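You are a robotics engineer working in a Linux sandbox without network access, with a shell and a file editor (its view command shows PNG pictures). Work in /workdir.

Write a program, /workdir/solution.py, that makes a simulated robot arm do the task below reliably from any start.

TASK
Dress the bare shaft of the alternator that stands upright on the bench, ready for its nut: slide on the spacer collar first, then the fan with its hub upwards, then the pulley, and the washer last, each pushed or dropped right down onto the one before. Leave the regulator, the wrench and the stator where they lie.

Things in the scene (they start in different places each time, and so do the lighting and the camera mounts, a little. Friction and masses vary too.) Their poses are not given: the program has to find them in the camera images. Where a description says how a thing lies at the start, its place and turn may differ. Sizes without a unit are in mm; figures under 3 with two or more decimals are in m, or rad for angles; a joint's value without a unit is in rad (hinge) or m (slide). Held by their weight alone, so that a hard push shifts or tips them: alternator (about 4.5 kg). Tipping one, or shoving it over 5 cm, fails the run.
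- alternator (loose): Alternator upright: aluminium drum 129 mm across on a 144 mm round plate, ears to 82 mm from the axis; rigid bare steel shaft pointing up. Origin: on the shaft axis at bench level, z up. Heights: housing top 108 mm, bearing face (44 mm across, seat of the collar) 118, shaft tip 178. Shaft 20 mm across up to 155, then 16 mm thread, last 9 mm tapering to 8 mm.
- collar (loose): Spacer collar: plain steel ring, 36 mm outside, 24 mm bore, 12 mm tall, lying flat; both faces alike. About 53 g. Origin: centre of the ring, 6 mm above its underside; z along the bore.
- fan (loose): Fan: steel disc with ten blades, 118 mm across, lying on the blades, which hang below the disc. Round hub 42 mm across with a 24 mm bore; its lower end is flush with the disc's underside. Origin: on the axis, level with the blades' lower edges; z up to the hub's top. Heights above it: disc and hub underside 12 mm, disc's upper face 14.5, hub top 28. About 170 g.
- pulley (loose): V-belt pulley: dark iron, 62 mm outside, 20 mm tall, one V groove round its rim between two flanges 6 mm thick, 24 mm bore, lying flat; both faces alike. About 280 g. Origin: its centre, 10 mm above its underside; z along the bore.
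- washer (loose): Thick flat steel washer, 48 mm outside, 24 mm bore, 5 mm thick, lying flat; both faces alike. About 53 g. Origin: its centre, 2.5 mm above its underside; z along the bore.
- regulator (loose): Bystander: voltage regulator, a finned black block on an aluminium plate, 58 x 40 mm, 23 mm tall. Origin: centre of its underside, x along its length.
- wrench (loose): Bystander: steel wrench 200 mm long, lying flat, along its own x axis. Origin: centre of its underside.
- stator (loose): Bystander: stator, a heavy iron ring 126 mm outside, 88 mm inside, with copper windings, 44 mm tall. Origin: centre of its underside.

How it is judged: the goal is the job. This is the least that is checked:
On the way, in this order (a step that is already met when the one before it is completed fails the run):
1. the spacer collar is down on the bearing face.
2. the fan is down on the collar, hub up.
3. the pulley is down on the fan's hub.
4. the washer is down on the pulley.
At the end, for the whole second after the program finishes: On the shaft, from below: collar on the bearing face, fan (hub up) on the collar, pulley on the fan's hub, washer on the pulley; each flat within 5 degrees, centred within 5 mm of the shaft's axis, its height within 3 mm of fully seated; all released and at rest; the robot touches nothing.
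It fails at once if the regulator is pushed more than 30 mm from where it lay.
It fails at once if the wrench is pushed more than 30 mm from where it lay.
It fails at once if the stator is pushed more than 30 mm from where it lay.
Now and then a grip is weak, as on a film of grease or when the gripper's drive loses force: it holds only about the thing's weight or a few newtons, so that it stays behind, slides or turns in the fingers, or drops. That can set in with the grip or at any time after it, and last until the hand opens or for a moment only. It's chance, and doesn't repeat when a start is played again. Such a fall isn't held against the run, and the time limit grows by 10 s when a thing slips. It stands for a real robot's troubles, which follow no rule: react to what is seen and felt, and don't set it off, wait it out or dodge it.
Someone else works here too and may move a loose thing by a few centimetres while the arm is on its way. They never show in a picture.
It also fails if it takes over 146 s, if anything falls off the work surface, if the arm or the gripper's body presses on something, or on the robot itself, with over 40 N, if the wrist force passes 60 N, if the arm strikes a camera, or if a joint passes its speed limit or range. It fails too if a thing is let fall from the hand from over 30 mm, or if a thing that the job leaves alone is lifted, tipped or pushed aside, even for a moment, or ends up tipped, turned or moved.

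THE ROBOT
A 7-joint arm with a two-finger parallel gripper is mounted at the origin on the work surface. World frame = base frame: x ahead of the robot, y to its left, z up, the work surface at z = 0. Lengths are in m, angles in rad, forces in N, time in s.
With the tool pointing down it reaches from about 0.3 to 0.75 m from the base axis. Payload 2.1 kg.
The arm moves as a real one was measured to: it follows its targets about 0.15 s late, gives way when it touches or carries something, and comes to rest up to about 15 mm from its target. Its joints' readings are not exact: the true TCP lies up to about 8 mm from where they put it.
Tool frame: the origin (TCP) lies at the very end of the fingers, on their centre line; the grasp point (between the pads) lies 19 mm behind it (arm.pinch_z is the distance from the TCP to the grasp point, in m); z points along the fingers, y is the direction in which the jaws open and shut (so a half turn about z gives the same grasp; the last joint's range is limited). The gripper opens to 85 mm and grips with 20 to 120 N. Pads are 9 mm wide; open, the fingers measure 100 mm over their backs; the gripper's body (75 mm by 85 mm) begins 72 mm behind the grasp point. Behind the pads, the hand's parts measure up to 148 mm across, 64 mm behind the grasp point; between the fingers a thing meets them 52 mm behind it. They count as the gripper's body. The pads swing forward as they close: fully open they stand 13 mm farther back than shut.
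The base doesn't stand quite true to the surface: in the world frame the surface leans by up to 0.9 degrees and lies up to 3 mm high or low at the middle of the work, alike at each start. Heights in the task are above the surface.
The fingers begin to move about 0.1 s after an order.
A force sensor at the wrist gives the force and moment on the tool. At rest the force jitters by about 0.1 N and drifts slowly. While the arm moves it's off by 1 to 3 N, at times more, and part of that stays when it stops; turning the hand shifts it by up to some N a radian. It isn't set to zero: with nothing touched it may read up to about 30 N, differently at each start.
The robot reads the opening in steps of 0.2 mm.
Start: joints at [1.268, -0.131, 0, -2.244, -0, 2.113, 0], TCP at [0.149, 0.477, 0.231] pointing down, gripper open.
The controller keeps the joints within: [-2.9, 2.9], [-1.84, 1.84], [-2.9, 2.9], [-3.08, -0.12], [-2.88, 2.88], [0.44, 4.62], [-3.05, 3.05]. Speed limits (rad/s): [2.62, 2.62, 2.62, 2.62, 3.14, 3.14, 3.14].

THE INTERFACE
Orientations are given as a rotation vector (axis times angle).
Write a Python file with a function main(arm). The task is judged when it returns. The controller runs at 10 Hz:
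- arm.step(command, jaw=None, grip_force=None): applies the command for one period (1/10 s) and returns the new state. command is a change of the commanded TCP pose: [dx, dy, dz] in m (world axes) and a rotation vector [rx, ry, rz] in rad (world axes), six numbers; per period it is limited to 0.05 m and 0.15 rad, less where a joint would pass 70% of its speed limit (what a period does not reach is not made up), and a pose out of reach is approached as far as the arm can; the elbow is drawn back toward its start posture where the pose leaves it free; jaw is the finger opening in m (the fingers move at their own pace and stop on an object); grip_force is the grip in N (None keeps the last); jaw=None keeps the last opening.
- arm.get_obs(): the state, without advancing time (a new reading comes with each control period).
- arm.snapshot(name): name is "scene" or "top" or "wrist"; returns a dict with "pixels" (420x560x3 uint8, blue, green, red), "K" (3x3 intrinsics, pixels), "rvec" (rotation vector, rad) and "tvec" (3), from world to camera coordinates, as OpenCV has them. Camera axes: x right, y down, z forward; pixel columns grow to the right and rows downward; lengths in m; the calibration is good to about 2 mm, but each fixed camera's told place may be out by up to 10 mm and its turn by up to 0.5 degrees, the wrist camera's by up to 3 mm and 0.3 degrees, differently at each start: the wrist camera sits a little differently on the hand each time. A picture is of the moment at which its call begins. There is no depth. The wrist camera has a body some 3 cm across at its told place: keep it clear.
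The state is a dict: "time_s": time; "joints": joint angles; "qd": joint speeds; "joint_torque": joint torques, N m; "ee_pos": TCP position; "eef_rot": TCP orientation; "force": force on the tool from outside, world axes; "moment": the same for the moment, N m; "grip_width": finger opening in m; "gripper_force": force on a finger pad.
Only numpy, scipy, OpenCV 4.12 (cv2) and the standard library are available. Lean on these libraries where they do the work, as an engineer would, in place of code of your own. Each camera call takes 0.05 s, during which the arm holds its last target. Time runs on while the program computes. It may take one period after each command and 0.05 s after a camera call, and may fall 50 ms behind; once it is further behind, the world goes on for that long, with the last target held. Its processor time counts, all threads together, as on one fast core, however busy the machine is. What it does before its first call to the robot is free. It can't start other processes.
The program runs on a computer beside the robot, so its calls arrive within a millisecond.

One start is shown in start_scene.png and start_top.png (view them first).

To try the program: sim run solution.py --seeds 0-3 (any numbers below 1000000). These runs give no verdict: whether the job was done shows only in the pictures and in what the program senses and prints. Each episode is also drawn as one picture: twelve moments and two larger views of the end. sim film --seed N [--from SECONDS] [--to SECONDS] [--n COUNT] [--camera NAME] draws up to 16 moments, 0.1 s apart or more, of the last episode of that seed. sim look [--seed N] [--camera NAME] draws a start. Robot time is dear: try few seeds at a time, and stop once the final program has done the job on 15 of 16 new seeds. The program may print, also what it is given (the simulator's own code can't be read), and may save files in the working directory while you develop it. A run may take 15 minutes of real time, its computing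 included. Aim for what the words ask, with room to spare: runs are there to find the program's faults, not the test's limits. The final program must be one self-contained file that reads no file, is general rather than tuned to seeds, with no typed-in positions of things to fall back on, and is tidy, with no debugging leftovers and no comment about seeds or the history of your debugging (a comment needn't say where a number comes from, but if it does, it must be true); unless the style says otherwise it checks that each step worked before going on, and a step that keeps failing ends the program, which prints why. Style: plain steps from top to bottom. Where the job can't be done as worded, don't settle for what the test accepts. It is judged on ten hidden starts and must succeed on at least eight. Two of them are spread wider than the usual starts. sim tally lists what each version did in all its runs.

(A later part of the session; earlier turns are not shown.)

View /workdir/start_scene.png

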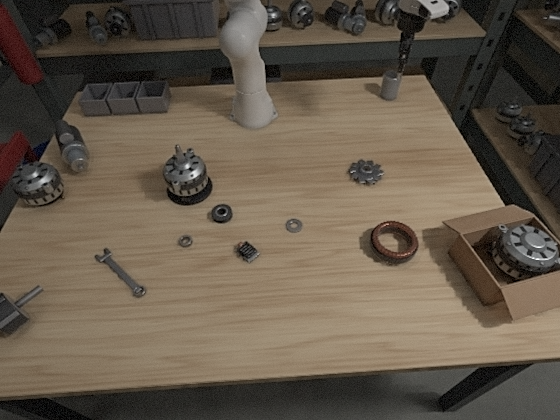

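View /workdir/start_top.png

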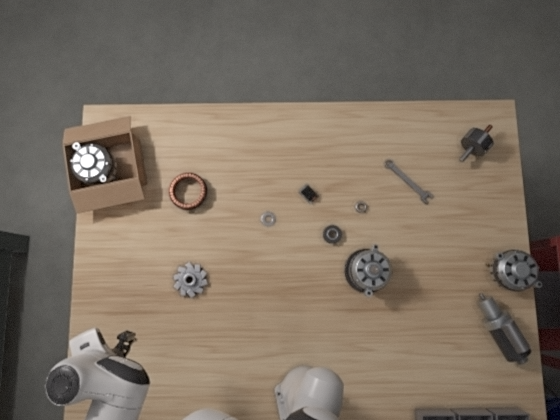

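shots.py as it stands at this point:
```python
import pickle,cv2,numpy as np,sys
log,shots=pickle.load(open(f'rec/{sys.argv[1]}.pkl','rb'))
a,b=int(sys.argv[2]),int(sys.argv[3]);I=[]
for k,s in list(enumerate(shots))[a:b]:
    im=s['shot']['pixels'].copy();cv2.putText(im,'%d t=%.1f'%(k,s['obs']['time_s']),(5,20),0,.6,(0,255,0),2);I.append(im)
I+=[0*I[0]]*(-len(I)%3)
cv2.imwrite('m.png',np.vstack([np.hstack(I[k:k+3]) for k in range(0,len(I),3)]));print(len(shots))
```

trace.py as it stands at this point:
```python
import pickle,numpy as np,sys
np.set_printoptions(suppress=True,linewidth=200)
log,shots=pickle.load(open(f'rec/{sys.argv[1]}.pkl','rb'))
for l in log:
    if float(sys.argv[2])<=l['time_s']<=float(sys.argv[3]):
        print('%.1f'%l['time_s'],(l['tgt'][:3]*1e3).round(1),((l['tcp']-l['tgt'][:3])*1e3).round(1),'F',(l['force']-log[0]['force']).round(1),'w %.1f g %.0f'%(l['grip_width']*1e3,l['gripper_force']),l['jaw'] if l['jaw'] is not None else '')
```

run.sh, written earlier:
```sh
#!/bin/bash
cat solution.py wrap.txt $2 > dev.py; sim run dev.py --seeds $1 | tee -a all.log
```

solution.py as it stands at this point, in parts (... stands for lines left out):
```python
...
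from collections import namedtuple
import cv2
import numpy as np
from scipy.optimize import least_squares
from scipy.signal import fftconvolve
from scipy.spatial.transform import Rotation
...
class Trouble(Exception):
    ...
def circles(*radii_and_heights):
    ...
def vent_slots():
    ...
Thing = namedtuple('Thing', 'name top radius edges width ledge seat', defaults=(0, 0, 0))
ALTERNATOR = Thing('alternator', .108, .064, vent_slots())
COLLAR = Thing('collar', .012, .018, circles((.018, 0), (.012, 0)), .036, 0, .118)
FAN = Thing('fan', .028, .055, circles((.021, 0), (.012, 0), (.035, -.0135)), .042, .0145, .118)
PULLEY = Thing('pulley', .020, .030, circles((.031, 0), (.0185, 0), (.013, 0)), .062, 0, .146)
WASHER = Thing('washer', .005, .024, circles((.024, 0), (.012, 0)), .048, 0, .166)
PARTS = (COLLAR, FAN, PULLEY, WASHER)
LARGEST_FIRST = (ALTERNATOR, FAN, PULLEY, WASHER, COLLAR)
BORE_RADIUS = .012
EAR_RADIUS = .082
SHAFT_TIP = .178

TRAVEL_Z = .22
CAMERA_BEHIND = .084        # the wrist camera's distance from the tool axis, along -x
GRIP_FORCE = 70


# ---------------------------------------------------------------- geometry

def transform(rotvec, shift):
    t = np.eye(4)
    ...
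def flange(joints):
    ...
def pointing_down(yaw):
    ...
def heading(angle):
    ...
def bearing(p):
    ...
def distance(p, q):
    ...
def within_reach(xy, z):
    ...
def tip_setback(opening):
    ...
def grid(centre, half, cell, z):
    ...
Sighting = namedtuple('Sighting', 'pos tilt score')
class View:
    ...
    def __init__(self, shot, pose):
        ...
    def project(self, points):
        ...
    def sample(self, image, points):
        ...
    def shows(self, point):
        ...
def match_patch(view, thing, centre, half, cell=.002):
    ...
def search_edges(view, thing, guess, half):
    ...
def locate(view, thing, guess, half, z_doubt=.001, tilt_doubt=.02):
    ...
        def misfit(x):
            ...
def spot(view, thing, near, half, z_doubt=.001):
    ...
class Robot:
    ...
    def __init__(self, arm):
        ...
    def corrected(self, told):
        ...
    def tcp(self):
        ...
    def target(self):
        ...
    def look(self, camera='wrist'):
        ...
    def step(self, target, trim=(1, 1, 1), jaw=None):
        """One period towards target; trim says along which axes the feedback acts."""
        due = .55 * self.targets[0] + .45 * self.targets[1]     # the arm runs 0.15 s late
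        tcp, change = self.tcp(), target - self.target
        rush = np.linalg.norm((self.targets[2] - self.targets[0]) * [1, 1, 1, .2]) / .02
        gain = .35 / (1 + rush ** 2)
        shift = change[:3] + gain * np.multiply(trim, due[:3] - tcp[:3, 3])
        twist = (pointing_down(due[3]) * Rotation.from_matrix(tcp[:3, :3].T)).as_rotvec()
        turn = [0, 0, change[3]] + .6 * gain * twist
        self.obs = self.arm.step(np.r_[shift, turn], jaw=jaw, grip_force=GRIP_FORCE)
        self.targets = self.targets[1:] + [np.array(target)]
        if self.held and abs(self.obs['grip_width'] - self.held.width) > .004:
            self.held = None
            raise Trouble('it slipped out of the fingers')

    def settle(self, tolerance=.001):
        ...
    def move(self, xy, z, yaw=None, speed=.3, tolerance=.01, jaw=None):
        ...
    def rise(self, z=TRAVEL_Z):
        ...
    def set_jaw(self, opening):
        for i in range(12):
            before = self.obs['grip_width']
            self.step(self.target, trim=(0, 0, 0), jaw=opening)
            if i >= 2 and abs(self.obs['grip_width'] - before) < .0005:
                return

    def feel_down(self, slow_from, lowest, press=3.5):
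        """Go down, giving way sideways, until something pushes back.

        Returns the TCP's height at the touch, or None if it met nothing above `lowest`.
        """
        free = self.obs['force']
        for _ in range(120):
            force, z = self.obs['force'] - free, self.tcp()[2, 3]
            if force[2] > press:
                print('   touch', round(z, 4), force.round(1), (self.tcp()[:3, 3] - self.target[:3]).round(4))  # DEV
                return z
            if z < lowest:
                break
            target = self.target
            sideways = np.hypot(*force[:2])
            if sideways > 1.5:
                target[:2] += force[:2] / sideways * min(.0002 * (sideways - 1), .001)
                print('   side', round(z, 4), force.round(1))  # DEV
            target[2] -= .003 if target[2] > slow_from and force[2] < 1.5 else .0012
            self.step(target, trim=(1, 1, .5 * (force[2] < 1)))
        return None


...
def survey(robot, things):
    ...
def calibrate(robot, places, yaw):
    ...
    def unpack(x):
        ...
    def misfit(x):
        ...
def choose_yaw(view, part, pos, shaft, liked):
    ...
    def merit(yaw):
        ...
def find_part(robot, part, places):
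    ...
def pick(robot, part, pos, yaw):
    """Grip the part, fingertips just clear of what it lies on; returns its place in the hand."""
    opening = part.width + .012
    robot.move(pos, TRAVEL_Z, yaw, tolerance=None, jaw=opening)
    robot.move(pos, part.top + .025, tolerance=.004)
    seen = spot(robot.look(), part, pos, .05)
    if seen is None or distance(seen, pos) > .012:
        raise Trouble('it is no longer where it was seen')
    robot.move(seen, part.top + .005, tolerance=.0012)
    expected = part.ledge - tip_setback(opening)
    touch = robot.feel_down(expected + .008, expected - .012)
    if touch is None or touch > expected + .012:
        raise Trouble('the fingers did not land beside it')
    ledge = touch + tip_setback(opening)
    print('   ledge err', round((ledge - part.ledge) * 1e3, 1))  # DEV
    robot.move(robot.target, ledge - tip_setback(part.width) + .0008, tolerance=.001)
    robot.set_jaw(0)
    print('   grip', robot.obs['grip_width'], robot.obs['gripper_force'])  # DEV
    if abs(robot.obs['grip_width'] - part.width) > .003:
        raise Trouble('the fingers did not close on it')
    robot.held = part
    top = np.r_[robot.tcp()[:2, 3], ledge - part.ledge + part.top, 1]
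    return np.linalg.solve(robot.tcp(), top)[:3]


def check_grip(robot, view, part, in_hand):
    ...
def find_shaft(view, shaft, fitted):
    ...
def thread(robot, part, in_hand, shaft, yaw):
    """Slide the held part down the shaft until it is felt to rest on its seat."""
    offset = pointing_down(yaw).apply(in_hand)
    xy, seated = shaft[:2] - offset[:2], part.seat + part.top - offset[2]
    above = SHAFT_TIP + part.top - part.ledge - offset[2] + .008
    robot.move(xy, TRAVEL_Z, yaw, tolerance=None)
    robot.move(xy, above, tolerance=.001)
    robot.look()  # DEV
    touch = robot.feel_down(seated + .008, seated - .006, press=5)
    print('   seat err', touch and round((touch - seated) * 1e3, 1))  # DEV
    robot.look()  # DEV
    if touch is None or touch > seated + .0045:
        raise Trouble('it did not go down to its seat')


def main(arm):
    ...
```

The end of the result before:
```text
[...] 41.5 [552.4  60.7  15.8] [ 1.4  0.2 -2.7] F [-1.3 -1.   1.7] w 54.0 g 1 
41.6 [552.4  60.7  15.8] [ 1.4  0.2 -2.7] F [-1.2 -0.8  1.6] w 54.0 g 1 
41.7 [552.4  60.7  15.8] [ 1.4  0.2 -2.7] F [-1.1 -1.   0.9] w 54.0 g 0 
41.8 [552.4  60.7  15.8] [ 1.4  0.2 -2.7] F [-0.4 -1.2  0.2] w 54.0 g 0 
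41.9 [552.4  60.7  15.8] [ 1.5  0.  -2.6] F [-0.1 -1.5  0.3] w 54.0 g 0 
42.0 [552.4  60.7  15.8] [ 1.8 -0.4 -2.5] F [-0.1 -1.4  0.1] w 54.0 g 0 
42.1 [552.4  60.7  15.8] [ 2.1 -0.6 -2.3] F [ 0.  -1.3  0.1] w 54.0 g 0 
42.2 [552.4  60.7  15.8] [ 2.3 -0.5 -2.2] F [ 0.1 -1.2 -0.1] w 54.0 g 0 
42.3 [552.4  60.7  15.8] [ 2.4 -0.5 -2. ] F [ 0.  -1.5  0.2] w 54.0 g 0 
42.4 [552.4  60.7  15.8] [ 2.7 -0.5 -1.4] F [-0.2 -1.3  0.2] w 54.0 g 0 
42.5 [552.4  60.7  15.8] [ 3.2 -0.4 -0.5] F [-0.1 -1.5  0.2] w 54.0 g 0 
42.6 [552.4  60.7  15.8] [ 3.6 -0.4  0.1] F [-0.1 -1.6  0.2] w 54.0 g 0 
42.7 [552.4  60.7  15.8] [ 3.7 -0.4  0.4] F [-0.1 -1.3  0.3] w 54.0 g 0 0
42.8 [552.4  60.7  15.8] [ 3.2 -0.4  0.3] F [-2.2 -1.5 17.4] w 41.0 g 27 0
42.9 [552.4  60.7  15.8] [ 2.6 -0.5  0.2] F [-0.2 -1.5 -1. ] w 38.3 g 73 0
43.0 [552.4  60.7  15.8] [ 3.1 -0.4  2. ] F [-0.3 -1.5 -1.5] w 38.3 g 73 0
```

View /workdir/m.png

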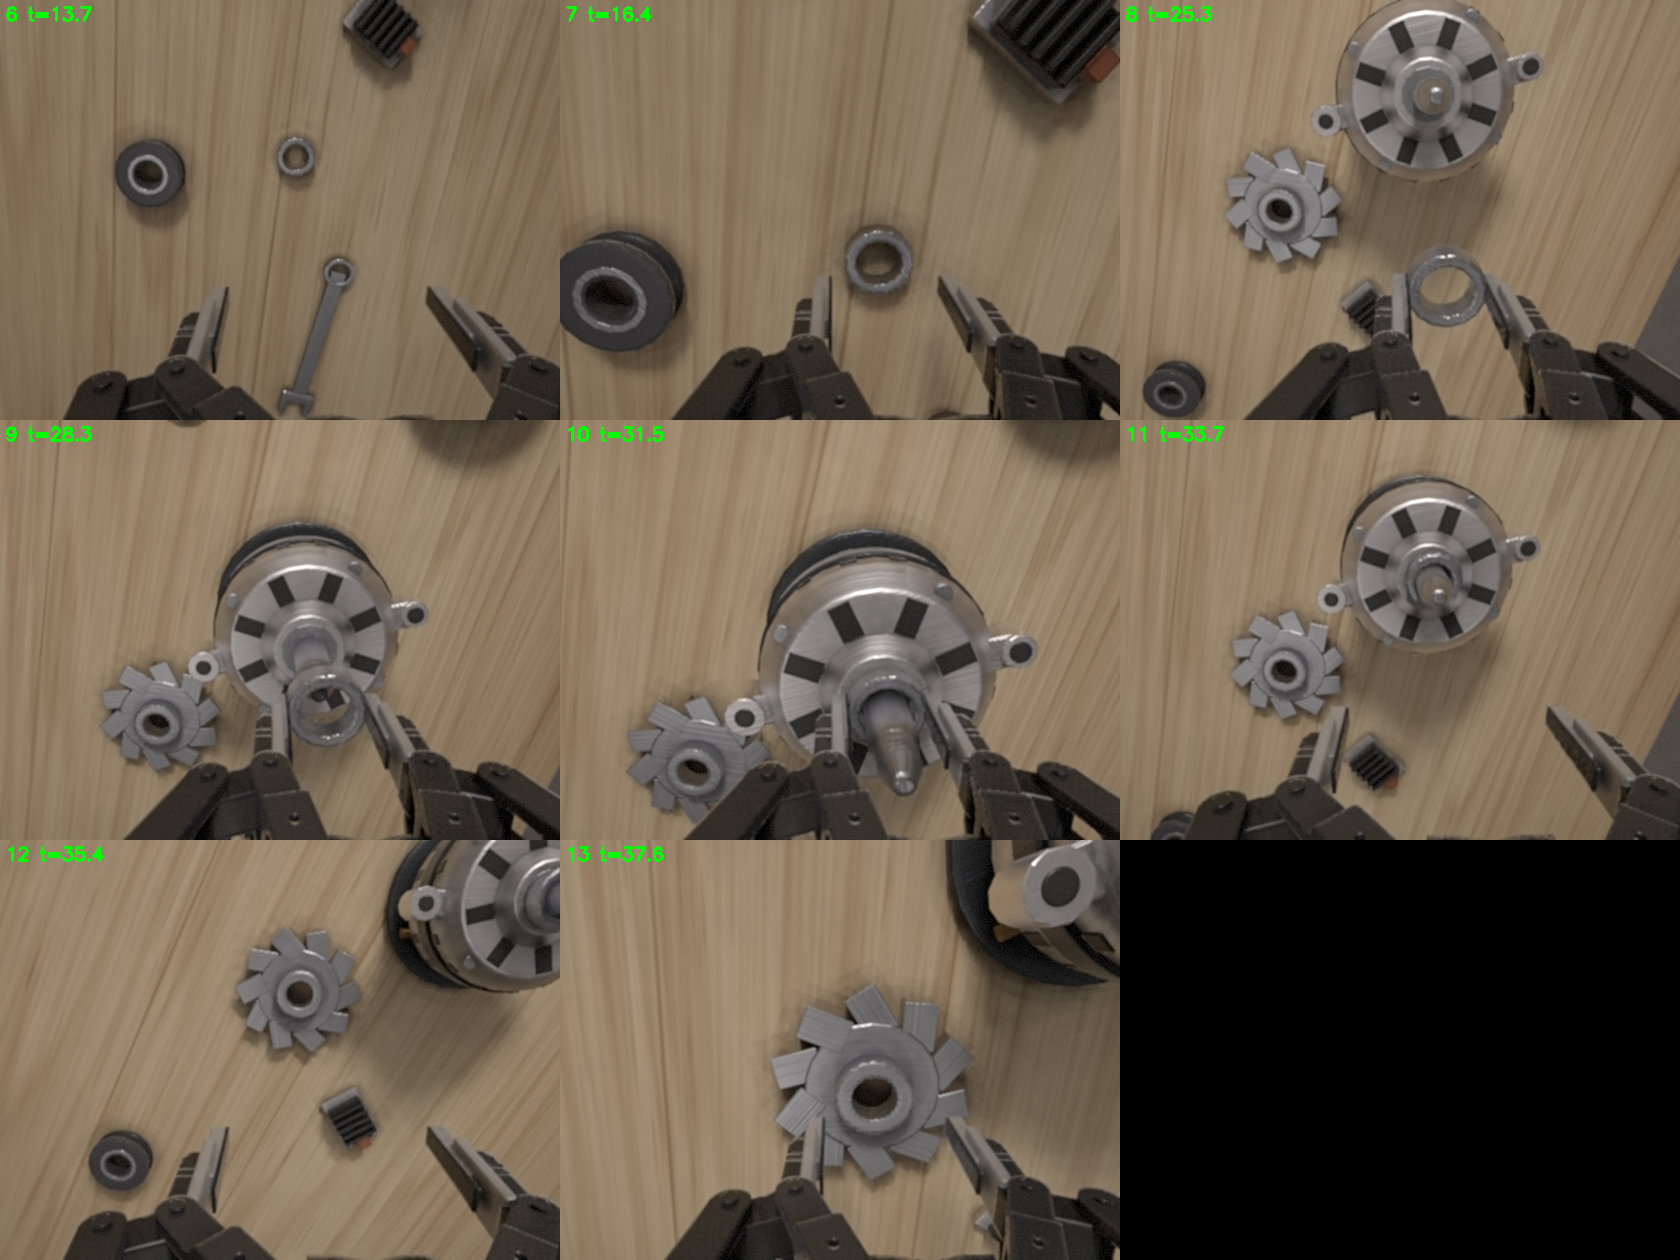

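```bash
cd /workdir; python3 - <<'E'
s=open('solution.py').read()
def rep(a,b):
    global s
    assert s.count(a)==1,a
    s=s.replace(a,b)
rep("GRIP_FORCE = 70","GRIP_FORCE = 40")
rep("TRAVEL_Z = .22","TRAVEL_Z = .225")
rep("if self.held and abs(self.obs['grip_width'] - self.held.width) > .004:","if self.held and self.obs['grip_width'] < self.held.width - .008:")
rep("""    robot.move(seen, part.top + .005, tolerance=.0012)
    expected = part.ledge - tip_setback(opening)
    touch = robot.feel_down(expected + .008, expected - .012)
""","""    expected = part.ledge - tip_setback(opening)
    touch = robot.feel_down(seen, expected + .012, expected - .012)
""")
rep("part.top + .025, tolerance=.004)","part.top + .03, tolerance=.004)")
rep("""    robot.move(robot.target, ledge - tip_setback(part.width) + .0008, tolerance=.001)
    robot.set_jaw(0)
""","""    for jaw in np.linspace(opening, part.width - .004, 5)[1:]:
        robot.step(robot.target + [0, 0, .0006, 0], trim=(0, 0, 0), jaw=jaw)
    robot.set_jaw(0)
""")
rep("abs(robot.obs['grip_width'] - part.width) > .003:","not -.006 < robot.obs['grip_width'] - part.width < .003:")
rep("def feel_down(self, slow_from","def feel_down(self, xy, slow_from")
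rep("""        free = self.obs['force']
""","""        free, xy = self.obs['force'], np.array(xy[:2])
""")
rep("target[:2] += force[:2] / sideways","xy += force[:2] / sideways")
rep("""            target[2] -= .003 if""","""            target[:2] += np.clip(xy - target[:2], -.003, .003)
            target[2] -= .003 if""")
rep("""    above = SHAFT_TIP + part.top - part.ledge - offset[2] + .008
    robot.move(xy, TRAVEL_Z, yaw, tolerance=None)
    robot.move(xy, above, tolerance=.001)
    robot.look()  # DEV
    touch = robot.feel_down(seated + .008""","""    robot.move(xy, TRAVEL_Z - .005, yaw, tolerance=.004)
    robot.look()  # DEV
    touch = robot.feel_down(xy, seated + .008""")
open('solution.py','w').write(s)
E
time ./run.sh 0-3 | grep -v "   top"
```

```text
seed 0: ran (82.79 s, 0.19 s of it while the program computed)
  peaks (forces smoothed over 0.04 s; joint_speed as a share of its limit): {'wrist_N': 19.35, 'joint_speed': 0.36}
  printed:
    REC 7.6692
       spot alternator 0.93 [0.6591 0.1856 0.1051]
       spot fan 0.84 -0.1 0.6 [0.5627 0.0459 0.0189]
       spot alternator 0.92 [0.6567 0.1878 0.1087]
       spot alternator 0.88 [0.6588 0.1857 0.1082]
       spot washer 0.94 0.66 0.92 [ 0.5273  0.3282 -0.0081]
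       spot alternator 0.92 [0.6636 0.1796 0.1053]
       spot fan 0.92 -0.11 0.59 [0.5687 0.0375 0.0125]
       spot washer 0.95 0.71 0.86 [ 0.533   0.3213 -0.0074]
       spot alternator 0.95 [0.6534 0.1807 0.1072]
       cal 8 [ 0.   -0.07  0.08  0.11  1.5  -0.7   0.47  0.16  0.15  0.07] [-0.2 -2.6 -0.7] [0.03 0.15] 0.3 rms 0.6 2.3
    collar 10.8917
       spot collar 0.9 0.62 0.89 [ 0.6037 -0.1524  0.0119]
       spot collar 0.77 0.57 0.91 [ 0.6045 -0.1538  0.0118]
       touch 0.0008 [-2.8  0.9  6.9] [ 0.0014 -0.0004  0.0026]
       ledge err 3.7
       grip 0.033152 41.58064974083061
       in hand [ -4.2   0.1 -12.1] [  0.   -0.1 -12.9] 2.0 0.71
       spot alternator 0.94 [0.6494 0.1938 0.1085]
       touch 0.1206 [-0.9 -0.9  5.7] [0.0005 0.0001 0.0074]
       seat err 3.5
       placed [ 0.5 -1.9 -1.9] 2.6 0.48
    fan 29.4417
       spot fan 0.88 -0.09 0.63 [0.552  0.0589 0.028 ]
       spot fan 0.83 -0.06 0.63 [0.5524 0.0594 0.0309]
       side 0.0129 [-1.8 -0.4  3.4]
       touch 0.0128 [-1.7 -0.1  4.2] [ 0.0007 -0.0001  0.0052]
       ledge err 2.3
       grip 0.040096 42.08609648806032
       in hand [ -1.7   0.5 -18.2] [  0.   -0.1 -15.1] 4.6 0.58
       spot alternator 0.92 [0.6494 0.1939 0.1085]
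       side 0.1346 [-0.6  1.5  0. ]
       side 0.134 [-1.4  1.2  3.5]
       side 0.134 [-1.5  1.1  3.5]
       side 0.1339 [-2.   1.1  4.6]
       touch 0.1339 [-2.1  0.8  5.9] [ 0.0006 -0.0004  0.0069]
       seat err 3.0
       placed [1.5 0.3 4.1] 5.0 0.51
    pulley 46.0417
       spot pulley 0.98 0.29 0.92 [ 0.4706 -0.1857  0.0205]
       spot pulley 0.93 0.31 0.9 [ 0.4714 -0.1863  0.0209]
       touch -0.0061 [-3.2  1.6  7. ] [ 0.0004 -0.0002  0.0027]
       ledge err 2.9
       grip 0.058688 46.23509698989267
       in hand [ -0.6  -0.  -24.1] [  0.   -0.2 -24.9] 1.6 0.81
       stack fan 0.55 [ 2.3 -0.  38.6]
       touch 0.1442 [-1.2 -0.4  5.2] [0.0005 0.0002 0.007 ]
       seat err 3.1
       placed [1.7 1.5 2.8] 9.8 0.7
    washer 65.0417
       spot washer 0.98 0.64 0.86 [0.5194 0.3386 0.0049]
       spot washer 0.94 0.54 0.93 [0.5208 0.3382 0.0045]
       touch -0.0037 [-2.4 -2.3  6. ] [0.0011 0.0008 0.0021]
       ledge err 1.6
       grip 0.044128 42.8240981423005
       in hand [-1.8  0.1 -7. ] [ 0.  -0.  -7.3] 0.2 0.84
       stack pulley 0.7 [ 1.5  1.6 58.8]
       touch 0.1668 [-1.5 -0.3  6.1] [ 0.0002 -0.0001  0.0074]
       seat err 3.1
       placed [-0.1 -0.2  2.5] 5.0 0.93
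seed 1: ran (86.36 s, 0.56 s of it while the program computed)
  peaks (forces smoothed over 0.04 s; joint_speed as a share of its limit): {'wrist_N': 13.89, 'joint_speed': 0.42}
  printed:
    REC 2.2958
       spot alternator 0.73 [0.5662 0.014  0.1064]
       spot alternator 0.78 [0.5631 0.0165 0.1091]
       spot alternator 0.73 [0.5619 0.0124 0.1093]
       spot collar 0.85 0.63 0.91 [ 0.5983 -0.1133  0.0116]
       spot alternator 0.75 [0.5632 0.0044 0.1046]
       spot washer 0.98 0.66 0.73 [ 0.6402  0.2188 -0.0066]
       spot collar 0.96 0.61 0.81 [ 0.5982 -0.1216  0.0096]
       spot alternator 0.79 [0.5531 0.0116 0.1081]
       cal 8 [ 0.   -0.07 -0.13  0.33  1.39 -0.6   0.55  0.01  0.13  0.03] [ 2.4 -3.2 -0.4] [-0.01 -0.02] -2.0 rms 0.45 2.2
    collar 11.125
       spot collar 0.91 0.55 0.87 [ 0.5881 -0.1029  0.0119]
       spot collar 0.8 0.55 0.93 [ 0.588  -0.1031  0.0117]
       touch 0.0002 [-0.8  0.6  3.6] [-0.     -0.0005  0.002 ]
       ledge err 3.1
       grip 0.032704 38.83464849297127
       in hand [ -1.4   0.6 -13.7] [ -0.1   0.1 -12.9] 4.6 0.72
       spot alternator 0.82 [0.5574 0.0211 0.1083]
       side 0.1289 [-0.2  1.6  0.8]
       side 0.1259 [-0.7  1.5  0.2]
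       side 0.1213 [-0.4  1.5  0.2]
       side 0.1205 [-0.3  1.6  0.3]
       side 0.1202 [-0.9  1.5  2.7]
       side 0.1202 [-1.3  1.3  4.2]
       touch 0.1201 [-1.9  1.1  5.6] [ 0.0007 -0.0004  0.0057]
       seat err 3.1
       placed [-1.3  1.6  0.9] 6.0 0.48
    fan 33.7
       spot fan 0.9 -0.08 0.59 [0.5012 0.3227 0.0279]
       spot fan 0.87 -0.2 0.6 [0.5003 0.323  0.0278]
       touch 0.0112 [-1.2 -0.6  3.7] [0.0006 0.0004 0.0048]
       ledge err 0.6
       grip 0.039648 43.35851535746514
       in hand [ -2.9   0.9 -18. ] [  0.1  -0.2 -15.2] 0.5 0.51
       spot alternator 0.81 [0.5574 0.0212 0.1086]
       side 0.1594 [-1.   2.1  3.4]
       side 0.155 [-0.3  2.1  0.6]
       side 0.1518 [-0.3  2.4  0.3]
       side 0.1485 [-0.   2.   0.8]
       side 0.1454 [-0.3  2.3  0.5]
       side 0.1423 [-0.7  2.5  0.5]
       side 0.1394 [-0.5  2.5  0.1]
       side 0.1371 [-0.7  2.5  0.3]
       side 0.1358 [-0.6  2.4  0.3]
       side 0.135 [-0.7  2.2  0.2]
       side 0.1342 [-0.3  2.2  0.5]
       side 0.134 [-1.4  1.7  3. ]
       side 0.1339 [-1.7  1.3  4.2]
       touch 0.1339 [-1.7  1.1  5.9] [ 0.001  -0.0017  0.0057]
       seat err 3.1
       placed [-1.2  0.7  1.2] 6.1 0.46
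    pulley 51.1
       spot pulley 0.94 0.61 0.86 [ 0.5161 -0.3409  0.0203]
       spot pulley 0.96 0.3 0.87 [ 0.5158 -0.3401  0.0202]
       touch -0.0046 [-3.   2.1  5.8] [ 0.0002 -0.0002  0.003 ]
       ledge err 4.4
       grip 0.058464 46.14186614203078
       in hand [ -0.6   0.4 -25.9] [  0.1  -0.4 -25.2] 0.8 0.79
       stack fan 0.53 [-1.4  0.3 38. ]
       touch 0.144 [-1.8  0.7  6.1] [0.0006 0.     0.0068]
       seat err 3.2
       placed [0.7 0.6 3.4] 4.7 0.72
    washer 68.7
       spot washer 0.98 0.63 0.84 [0.6344 0.2354 0.0048]
       spot washer 0.94 0.57 0.93 [0.634  0.2357 0.0046]
       touch -0.003 [-2.1 -0.7  5.2] [0.     0.     0.0028]
       ledge err 2.2
       grip 0.044128 42.714935024287115
       in hand [-2.   0.7 -7.2] [ 0.  -0.1 -7.4] 2.9 0.86
       stack pulley 0.75 [ 1.1  0.  57. ]
       touch 0.1668 [-1.4  0.1  5. ] [ 0.0005 -0.0001  0.0062]
       seat err 3.3
       placed [ 0.6 -1.6  3.2] 2.3 0.92
seed 2: ran (20.44 s, 0.34 s of it while the program computed)
  peaks (forces smoothed over 0.04 s; joint_speed as a share of its limit): {'wrist_N': 1.42, 'joint_speed': 0.36}; upsets: ['collar was moved 19 mm at 17.4 s']
  printed:
    REC 0.5713
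       spot alternator 0.82 [ 0.37   -0.3635  0.1078]
       spot alternator 0.77 [ 0.3713 -0.3571  0.11  ]
       spot alternator 0.78 [ 0.3775 -0.3567  0.1094]
       spot alternator 0.87 [ 0.3758 -0.3618  0.1034]
       spot fan 0.88 -0.02 0.53 [ 0.5579 -0.2557  0.0162]
       spot alternator 0.83 [ 0.3783 -0.3519  0.1097]
       cal 6 [-0.    0.02 -0.11  0.2   1.41 -0.49  0.52  0.05 -0.07 -0.01] [ 0.4 -3.9 -0.7] [ 0.07 -0.09] -0.3 rms 0.37 3.5
    collar 12.6417
       spot collar 0.87 0.54 0.87 [0.683  0.1277 0.0118]
       spot collar 0.77 0.62 0.92 [0.6999 0.119  0.0115]
    Traceback (most recent call last):
      File "/workdir/dev.py", line 544, in main
        try: _main(r)
             ~~~~~^^^
      File "/workdir/dev.py", line 509, in main
        in_hand = pick(robot, part, pos, choose_yaw(view, part, pos, shaft, robot.target[3]))
      File "/workdir/dev.py", line 449, in pick
        raise Trouble('it is no longer where it was seen')
    program.Trouble: it is no longer where it was seen
seed 3: ran (85.16 s, 0.46 s of it while the program computed)
  peaks (forces smoothed over 0.04 s; joint_speed as a share of its limit): {'wrist_N': 14.56, 'joint_speed': 0.35}; upsets: ['collar was moved 25 mm at 5.4 s']
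  printed:
    REC 7.0180
       spot alternator 0.88 [ 0.625  -0.1982  0.1073]
       spot alternator 0.8 [ 0.6256 -0.1925  0.1101]
       spot alternator 0.74 [ 0.63   -0.1922  0.1109]
       spot washer 0.97 0.6 0.89 [ 0.4722 -0.3535  0.005 ]
       spot alternator 0.84 [ 0.6326 -0.1979  0.1039]
       spot collar 0.91 0.65 0.86 [ 0.5041 -0.0245 -0.0108]
       spot alternator 0.82 [ 0.6316 -0.1897  0.111 ]
       cal 7 [ 0.    0.2  -0.62 -0.02  1.42 -0.45  0.39  0.2   0.07  0.03] [ 0.8 -0.7 -0.6] [0.03 0.08] 1.2 rms 0.48 4.4
    collar 11.6333
       spot collar 0.93 0.59 0.9 [ 0.5033 -0.0155  0.012 ]
       spot collar 0.82 0.6 0.93 [ 0.5027 -0.0163  0.0121]
       touch -0.0024 [-2.5 -0.4  6.6] [ 0.0008 -0.0004  0.0018]
       ledge err 0.5
       grip 0.032928 41.04248807610787
       in hand [  0.5  -0.2 -12.4] [ -0.    0.1 -12.9] 3.5 0.78
       spot alternator 0.87 [ 0.6254 -0.1898  0.1089]
       side 0.1193 [-1.9  0.3  3.3]
       side 0.1193 [-1.6  0.4  3.9]
       side 0.1192 [-1.5  0.4  4.8]
       touch 0.1192 [-1.8  0.4  5.8] [0.0005 0.0001 0.0072]
       seat err 2.1
       placed [-0.9  1.   6.9] 5.9 0.5
    fan 30.1333
       spot fan 0.86 0.06 0.63 [0.4599 0.2143 0.0279]
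       spot fan 0.83 0.05 0.61 [0.4593 0.2134 0.0275]
       touch 0.0099 [-1.1 -0.6  4.3] [ 0.0008 -0.0002  0.0023]
       ledge err -0.6
       grip 0.040096 41.224714059117105
       in hand [ -2.3   0.5 -17.8] [ -0.    0.1 -15. ] 4.2 0.54
       spot alternator 0.83 [ 0.6255 -0.1898  0.1091]
       side 0.219 [1.  1.3 0.9]
       touch 0.1342 [-0.5  0.6  5.5] [ 0.0006 -0.0003  0.0066]
       seat err 3.2
       placed [1.3 1.1 2.5] 2.0 0.5
    pulley 48.6333
       spot pulley 0.98 0.31 0.92 [0.5825 0.1708 0.02  ]
       spot pulley 0.96 0.33 0.92 [0.5819 0.1712 0.0193]
       touch -0.0092 [-2.1 -0.8  5.4] [0.0005 0.0001 0.002 ]
       ledge err -0.2
       grip 0.059359999999999996 45.58694237455711
       in hand [ -1.    0.1 -25.5] [  0.1   0.2 -25.1] 2.2 0.83
       stack fan 0.51 [ 1.2  0.7 40.4]
       touch 0.1432 [-0.9  0.8  5.7] [ 0.0005 -0.0001  0.0072]
       seat err 2.3
       placed [ 0.3 -0.1  3. ] 7.3 0.8
    washer 67.2333
       spot washer 0.98 0.63 0.88 [ 0.4634 -0.3406  0.0049]
       spot washer 0.95 0.56 0.95 [ 0.4632 -0.3399  0.005 ]
       touch -0.0029 [-2.6  2.   5.9] [ 0.0017 -0.001   0.0029]
       ledge err 2.3
       grip 0.044128 42.3934832709665
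       in hand [-2.3  0.1 -7.4] [ 0.   0.1 -7.5] 2.3 0.84
       stack pulley 0.83 [ 0.5 -0.  57.2]
       touch 0.1657 [-1.3  0.6  5.2] [ 0.0009 -0.0001  0.0063]
       seat err 2.2
       placed [ 1.3 -0.6  1.2] 3.0 0.95
seed 0 drawn, picture: /workdir/pics/film_7_0.png
seed 1 drawn, picture: /workdir/pics/film_7_1.png
seed 2 drawn, picture: /workdir/pics/film_7_2.png
seed 3 drawn, picture: /workdir/pics/film_7_3.png
4 run

real	3m31.724s
user	0m0.068s
sys	0m0.014s
```

View /workdir/pics/film_7_0.png

```bash
cd /workdir; python3 shots.py 2.2958 12 30; python3 trace.py 7.6692 15.5 19.5;echo; python3 trace.py 7.6692 69.5 73.5
```

View /workdir/m.png

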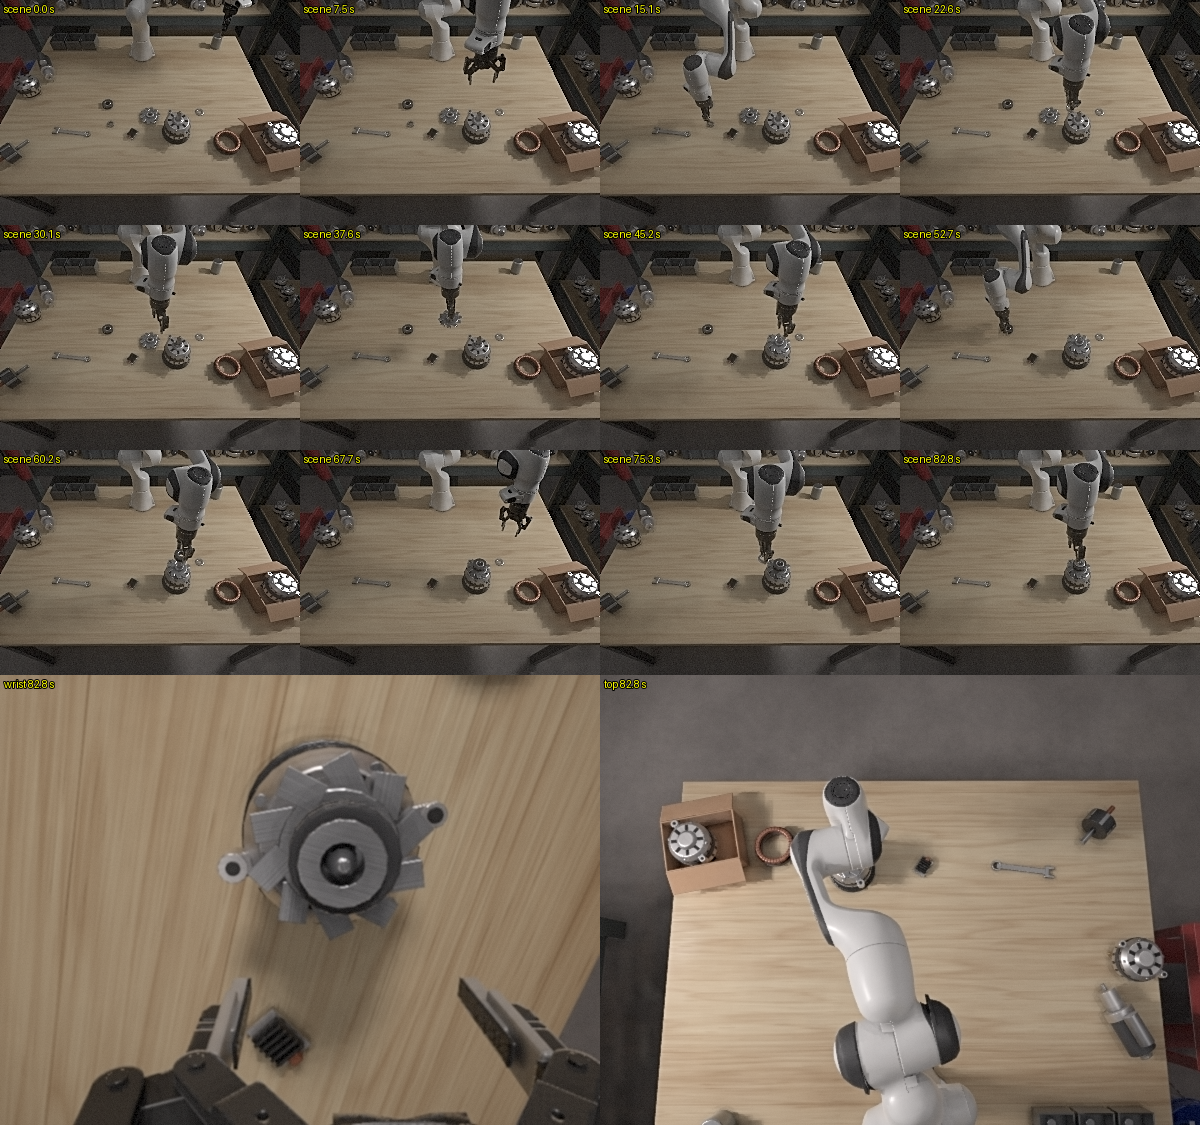

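```text
30
15.5 [ 603.7 -152.4   42. ] [ 1.8 -0.5  4.7] F [-0.3 -1.4  0.2] w 47.9 g 0 
15.6 [ 603.7 -152.4   42. ] [1.6 0.1 4. ] F [ 0.3 -1.4  0.1] w 47.9 g 0 
15.7 [ 603.7 -152.4   42. ] [0.9 0.2 2.3] F [ 0.3 -1.2  0.2] w 47.9 g 0 
15.8 [ 603.7 -152.4   42. ] [0.4 0.  0.4] F [-0.2 -1.  -0.1] w 47.9 g 0 
15.9 [ 603.7 -152.4   42. ] [ 0.3 -0.2 -1.1] F [-0.2 -0.9 -0.1] w 47.9 g 0 
16.1 [ 603.7 -152.4   42. ] [ 0.7 -0.4 -1.6] F [-0.1 -1.   0.4] w 47.9 g 0 
16.2 [ 604.5 -153.8   39. ] [0.8 1.  1.7] F [ 0.2 -1.1  0.3] w 47.9 g 0 
16.3 [ 604.5 -153.8   36. ] [0.9 0.7 4.2] F [-0.1 -1.6  0.4] w 47.9 g 0 
16.4 [ 604.5 -153.8   33. ] [0.2 0.2 4.9] F [-0.5 -1.6  0.2] w 47.9 g 0 
16.5 [ 604.5 -153.8   30. ] [-1.   0.3  4.3] F [-0.  -1.2  0. ] w 47.9 g 0 
16.6 [ 604.5 -153.8   27. ] [-1.9  0.7  3.9] F [-0.3 -1.3 -0.1] w 47.9 g 0 
16.7 [ 604.5 -153.8   24. ] [-2.2  1.   4. ] F [-0.6 -0.9  0.1] w 47.9 g 0 
16.8 [ 604.5 -153.8   21. ] [-2.3  1.1  4.4] F [-0.1 -1.3 -0.2] w 47.9 g 0 
16.9 [ 604.5 -153.8   18. ] [-2.5  1.1  4.9] F [ 0.3 -1.5  0.3] w 47.9 g 0 
17.0 [ 604.5 -153.8   15. ] [-2.3  0.9  5.2] F [-0.  -1.5  0.3] w 47.9 g 0 
17.1 [ 604.5 -153.8   12. ] [-1.7  0.6  5.2] F [ 0.  -1.3  0.7] w 47.9 g 0 
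17.2 [ 604.5 -153.8    9. ] [-1.   0.3  5. ] F [-0.  -1.3  0.1] w 47.9 g 0 
17.3 [ 604.5 -153.8    7.8] [-0.3  0.1  2.9] F [-0.2 -1.5 -0. ] w 47.9 g 0 
17.4 [ 604.5 -153.8    6.6] [0.3 0.  1.5] F [ 0.1 -1.5  0.1] w 47.9 g 0 
17.5 [ 604.5 -153.8    5.4] [ 0.9 -0.1  1.3] F [-0.2 -1.5 -0. ] w 47.9 g 0 
17.6 [ 604.5 -153.8    4.2] [ 1.3 -0.1  1.8] F [-0.2 -1.1 -0.1] w 47.9 g 0 
17.7 [ 604.5 -153.8    3. ] [ 1.6 -0.1  2.3] F [-0.4 -1.2 -0. ] w 47.9 g 0 
17.8 [ 604.5 -153.8    1.8] [ 1.6 -0.1  2.5] F [-0.3 -1.2  0.1] w 47.9 g 0 
17.9 [ 604.5 -153.8    0.6] [ 1.5 -0.2  2.3] F [-0.1 -0.7  0.1] w 47.9 g 0 
18.0 [ 604.5 -153.8   -0.6] [ 1.4 -0.3  2.1] F [-3.  -0.   6.8] w 47.9 g 4 
18.1 [ 604.5 -153.8   -1.8] [ 1.4 -0.4  2.6] F [-3.1 -0.5  6.3] w 47.9 g 3 0.044
18.2 [ 604.5 -153.8   -1.2] [ 1.4 -0.4  2. ] F [-1.1 -0.1  3.8] w 43.9 g 2 0.04
18.3 [ 604.5 -153.8   -0.6] [ 3.4 -0.2  1.9] F [-2.5  0.3  8.7] w 40.1 g 4 0.036000000000000004
18.4 [ 604.5 -153.8    0. ] [ 4.1 -0.3  1.8] F [-3.9  0.3  9.7] w 36.1 g 5 0.032
18.5 [ 604.5 -153.8    0.6] [ 4.2 -0.5  1.7] F [ 0.8 -1.4  3.2] w 33.2 g 41 0
18.6 [ 604.5 -153.8    0.6] [ 4.4 -0.7  2.2] F [ 0.7 -1.1  5.1] w 33.2 g 43 0
18.7 [ 604.5 -153.8    0.6] [ 4.4 -0.7  2.2] F [ 0.6 -1.1  3.4] w 33.2 g 42 0
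18.8 [ 604.5 -153.8    0.6] [ 4.4 -0.7  2.2] F [ 0.8 -1.2  4. ] w 33.2 g 42 
18.9 [ 604.5 -153.8    5. ] [ 4.4 -0.7 -2.2] F [-0.1 -0.7  2.7] w 33.2 g 41 
19.0 [ 604.5 -153.8   17.2] [  4.5  -0.7 -14.3] F [-0.5 -1.5 -1.9] w 33.2 g 39 
19.1 [ 604.5 -153.8   35.7] [  5.2  -1.1 -31.6] F [-0.5 -1.7 -2.9] w 33.2 g 39 
19.2 [ 604.5 -153.8   58.8] [  8.6  -2.3 -46. ] F [-0.7 -1.1 -1.5] w 33.2 g 39 
19.3 [ 604.5 -153.8   85. ] [ 12.   -2.8 -52. ] F [-0.4 -1.6 -1.1] w 33.2 g 39 
19.4 [ 604.5 -153.8  112.8] [ 13.8  -2.4 -50.4] F [ 0.1 -1.3 -0.7] w 33.2 g 39 
19.5 [ 604.5 -153.8  140.6] [ 13.3  -1.4 -45.4] F [ 0.3 -1.5 -0. ] w 33.2 g 39 

69.5 [519.4 338.6  35. ] [ 0.6 -1.2 -0.9] F [ 0.3 -0.8 -0.1] w 60.0 g 0 
69.7 [519.4 338.6  35. ] [ 0.9 -1.2 -1.5] F [ 0.4 -0.9  0.5] w 60.0 g 0 
69.8 [520.8 338.2  32. ] [ 0.3 -0.1  1.9] F [ 0.5 -0.6  0.6] w 60.0 g 0 
69.9 [520.8 338.2  29. ] [ 0.6 -0.2  4.3] F [ 0.8 -0.8  0.8] w 60.0 g 0 
70.0 [520.8 338.2  26. ] [ 0.4 -0.8  5. ] F [ 0.4 -0.5  0.3] w 60.0 g 0 
70.1 [520.8 338.2  23. ] [-0.6 -1.2  4.4] F [ 0.8 -0.8 -0.1] w 60.0 g 0 
70.2 [520.8 338.2  20. ] [-1.6 -1.2  4. ] F [ 0.8 -1.1  0.6] w 60.0 g 0 
70.3 [520.8 338.2  17. ] [-2.1 -1.1  4.1] F [ 0.4 -0.7  0.5] w 60.0 g 0 
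70.4 [520.8 338.2  14. ] [-2.3 -1.1  4.4] F [-0.  -0.5  0.4] w 60.0 g 0 
70.5 [520.8 338.2  11. ] [-2.2 -1.1  4.9] F [ 0.5 -0.3  0.5] w 60.0 g 0 
70.6 [520.8 338.2   8. ] [-1.6 -0.8  5.1] F [ 0.6 -0.8  0.4] w 60.0 g 0 
70.7 [520.8 338.2   5. ] [-1.  -0.5  5. ] F [ 0.2 -1.  -0. ] w 60.0 g 0 
70.8 [520.8 338.2   3.8] [-0.4 -0.3  3. ] F [ 0.1 -1.   0.2] w 60.0 g 0 
70.9 [520.8 338.2   2.6] [0.2 0.  1.6] F [ 0.4 -0.8  0.1] w 60.0 g 0 
71.0 [520.8 338.2   1.4] [0.6 0.4 1.3] F [ 0.1 -0.6 -0. ] w 60.0 g 0 
71.1 [520.8 338.2   0.2] [1.  0.6 1.8] F [ 0.6 -0.6  0.4] w 60.0 g 0 
71.2 [520.8 338.2  -1. ] [1.2 0.8 2.3] F [ 0.3 -0.7  0.2] w 60.0 g 0 
71.3 [520.8 338.2  -2.2] [1.2 0.9 2.5] F [ 0.2 -0.9  0.1] w 60.0 g 0 
71.4 [520.8 338.2  -3.4] [1.1 0.8 2.3] F [ 0.5 -0.6  0.5] w 60.0 g 0 
71.5 [520.8 338.2  -4.6] [1.  0.8 2.1] F [-2.1 -3.1  5.8] w 60.0 g 3 
71.6 [520.8 338.2  -5.8] [1.1 0.8 2.1] F [-2.3 -2.7  5.3] w 60.0 g 2 0.055999999999999994
71.7 [520.8 338.2  -5.2] [1.1 0.8 1.5] F [-2.3 -1.4  9.5] w 56.0 g 5 0.052
71.8 [520.8 338.2  -4.6] [2.1 2.2 1.6] F [-1.4 -1.8  5.4] w 52.0 g 2 0.048
71.9 [520.8 338.2  -4. ] [2.5 2.3 1.9] F [ 0.2 -0.1  6.7] w 47.9 g 4 0.044
72.0 [520.8 338.2  -3.4] [2.9 2.  2. ] F [ 0.4 -1.4  4.5] w 44.6 g 33 0
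72.1 [520.8 338.2  -3.4] [3.  1.6 2.7] F [-1.7 -2.4  8.3] w 44.1 g 42 0
72.2 [520.8 338.2  -3.4] [3.1 1.7 2.7] F [-1.7 -2.7  9.2] w 44.1 g 43 0
72.3 [520.8 338.2  -3.4] [3.1 1.7 2.7] F [-1.9 -2.5  8.9] w 44.1 g 43 
72.4 [520.8 338.2   1.1] [ 3.1  1.7 -1.8] F [-1.  -2.2  4. ] w 44.1 g 41 
72.5 [520.8 338.2  13.5] [  3.1   1.7 -14. ] F [ 0.3 -1.2 -1.8] w 43.9 g 41 
72.6 [520.8 338.2  32.3] [  3.7   2.2 -31.7] F [-0.1 -1.1 -2.1] w 43.9 g 41 
72.7 [520.8 338.2  55.8] [  7.2   4.9 -46.7] F [-0.   0.2 -1.8] w 43.9 g 41 
72.8 [520.8 338.2  82.5] [ 11.    7.3 -53.4] F [ 1.7 -1.2 -1.4] w 43.9 g 41 
72.9 [520.8 338.2 110.8] [ 12.9   8.3 -52.1] F [ 0.3 -0.1 -0.9] w 43.9 g 41 
73.0 [520.8 338.2 139.1] [ 12.4   7.9 -47.1] F [ 0.7 -1.5 -0.9] w 43.9 g 41 
73.1 [520.8 338.2 165.8] [ 10.3   6.8 -41.6] F [ 0.4 -0.5  0.3] w 43.9 g 41 
73.2 [520.8 338.2 189.3] [  7.8   5.5 -36.3] F [-0.  -0.8  0.4] w 43.9 g 41 
73.3 [520.8 338.2 208.1] [  5.9   4.4 -30.2] F [ 0.3 -0.5  0.4] w 43.9 g 41 
73.4 [520.8 338.2 220.5] [  4.5   3.7 -22.2] F [ 0.4 -1.5  0.5] w 43.9 g 41 
73.5 [520.8 338.2 225. ] [  3.3   3.1 -11.9] F [ 0.2 -0.8  0.5] w 43.9 g 41
```

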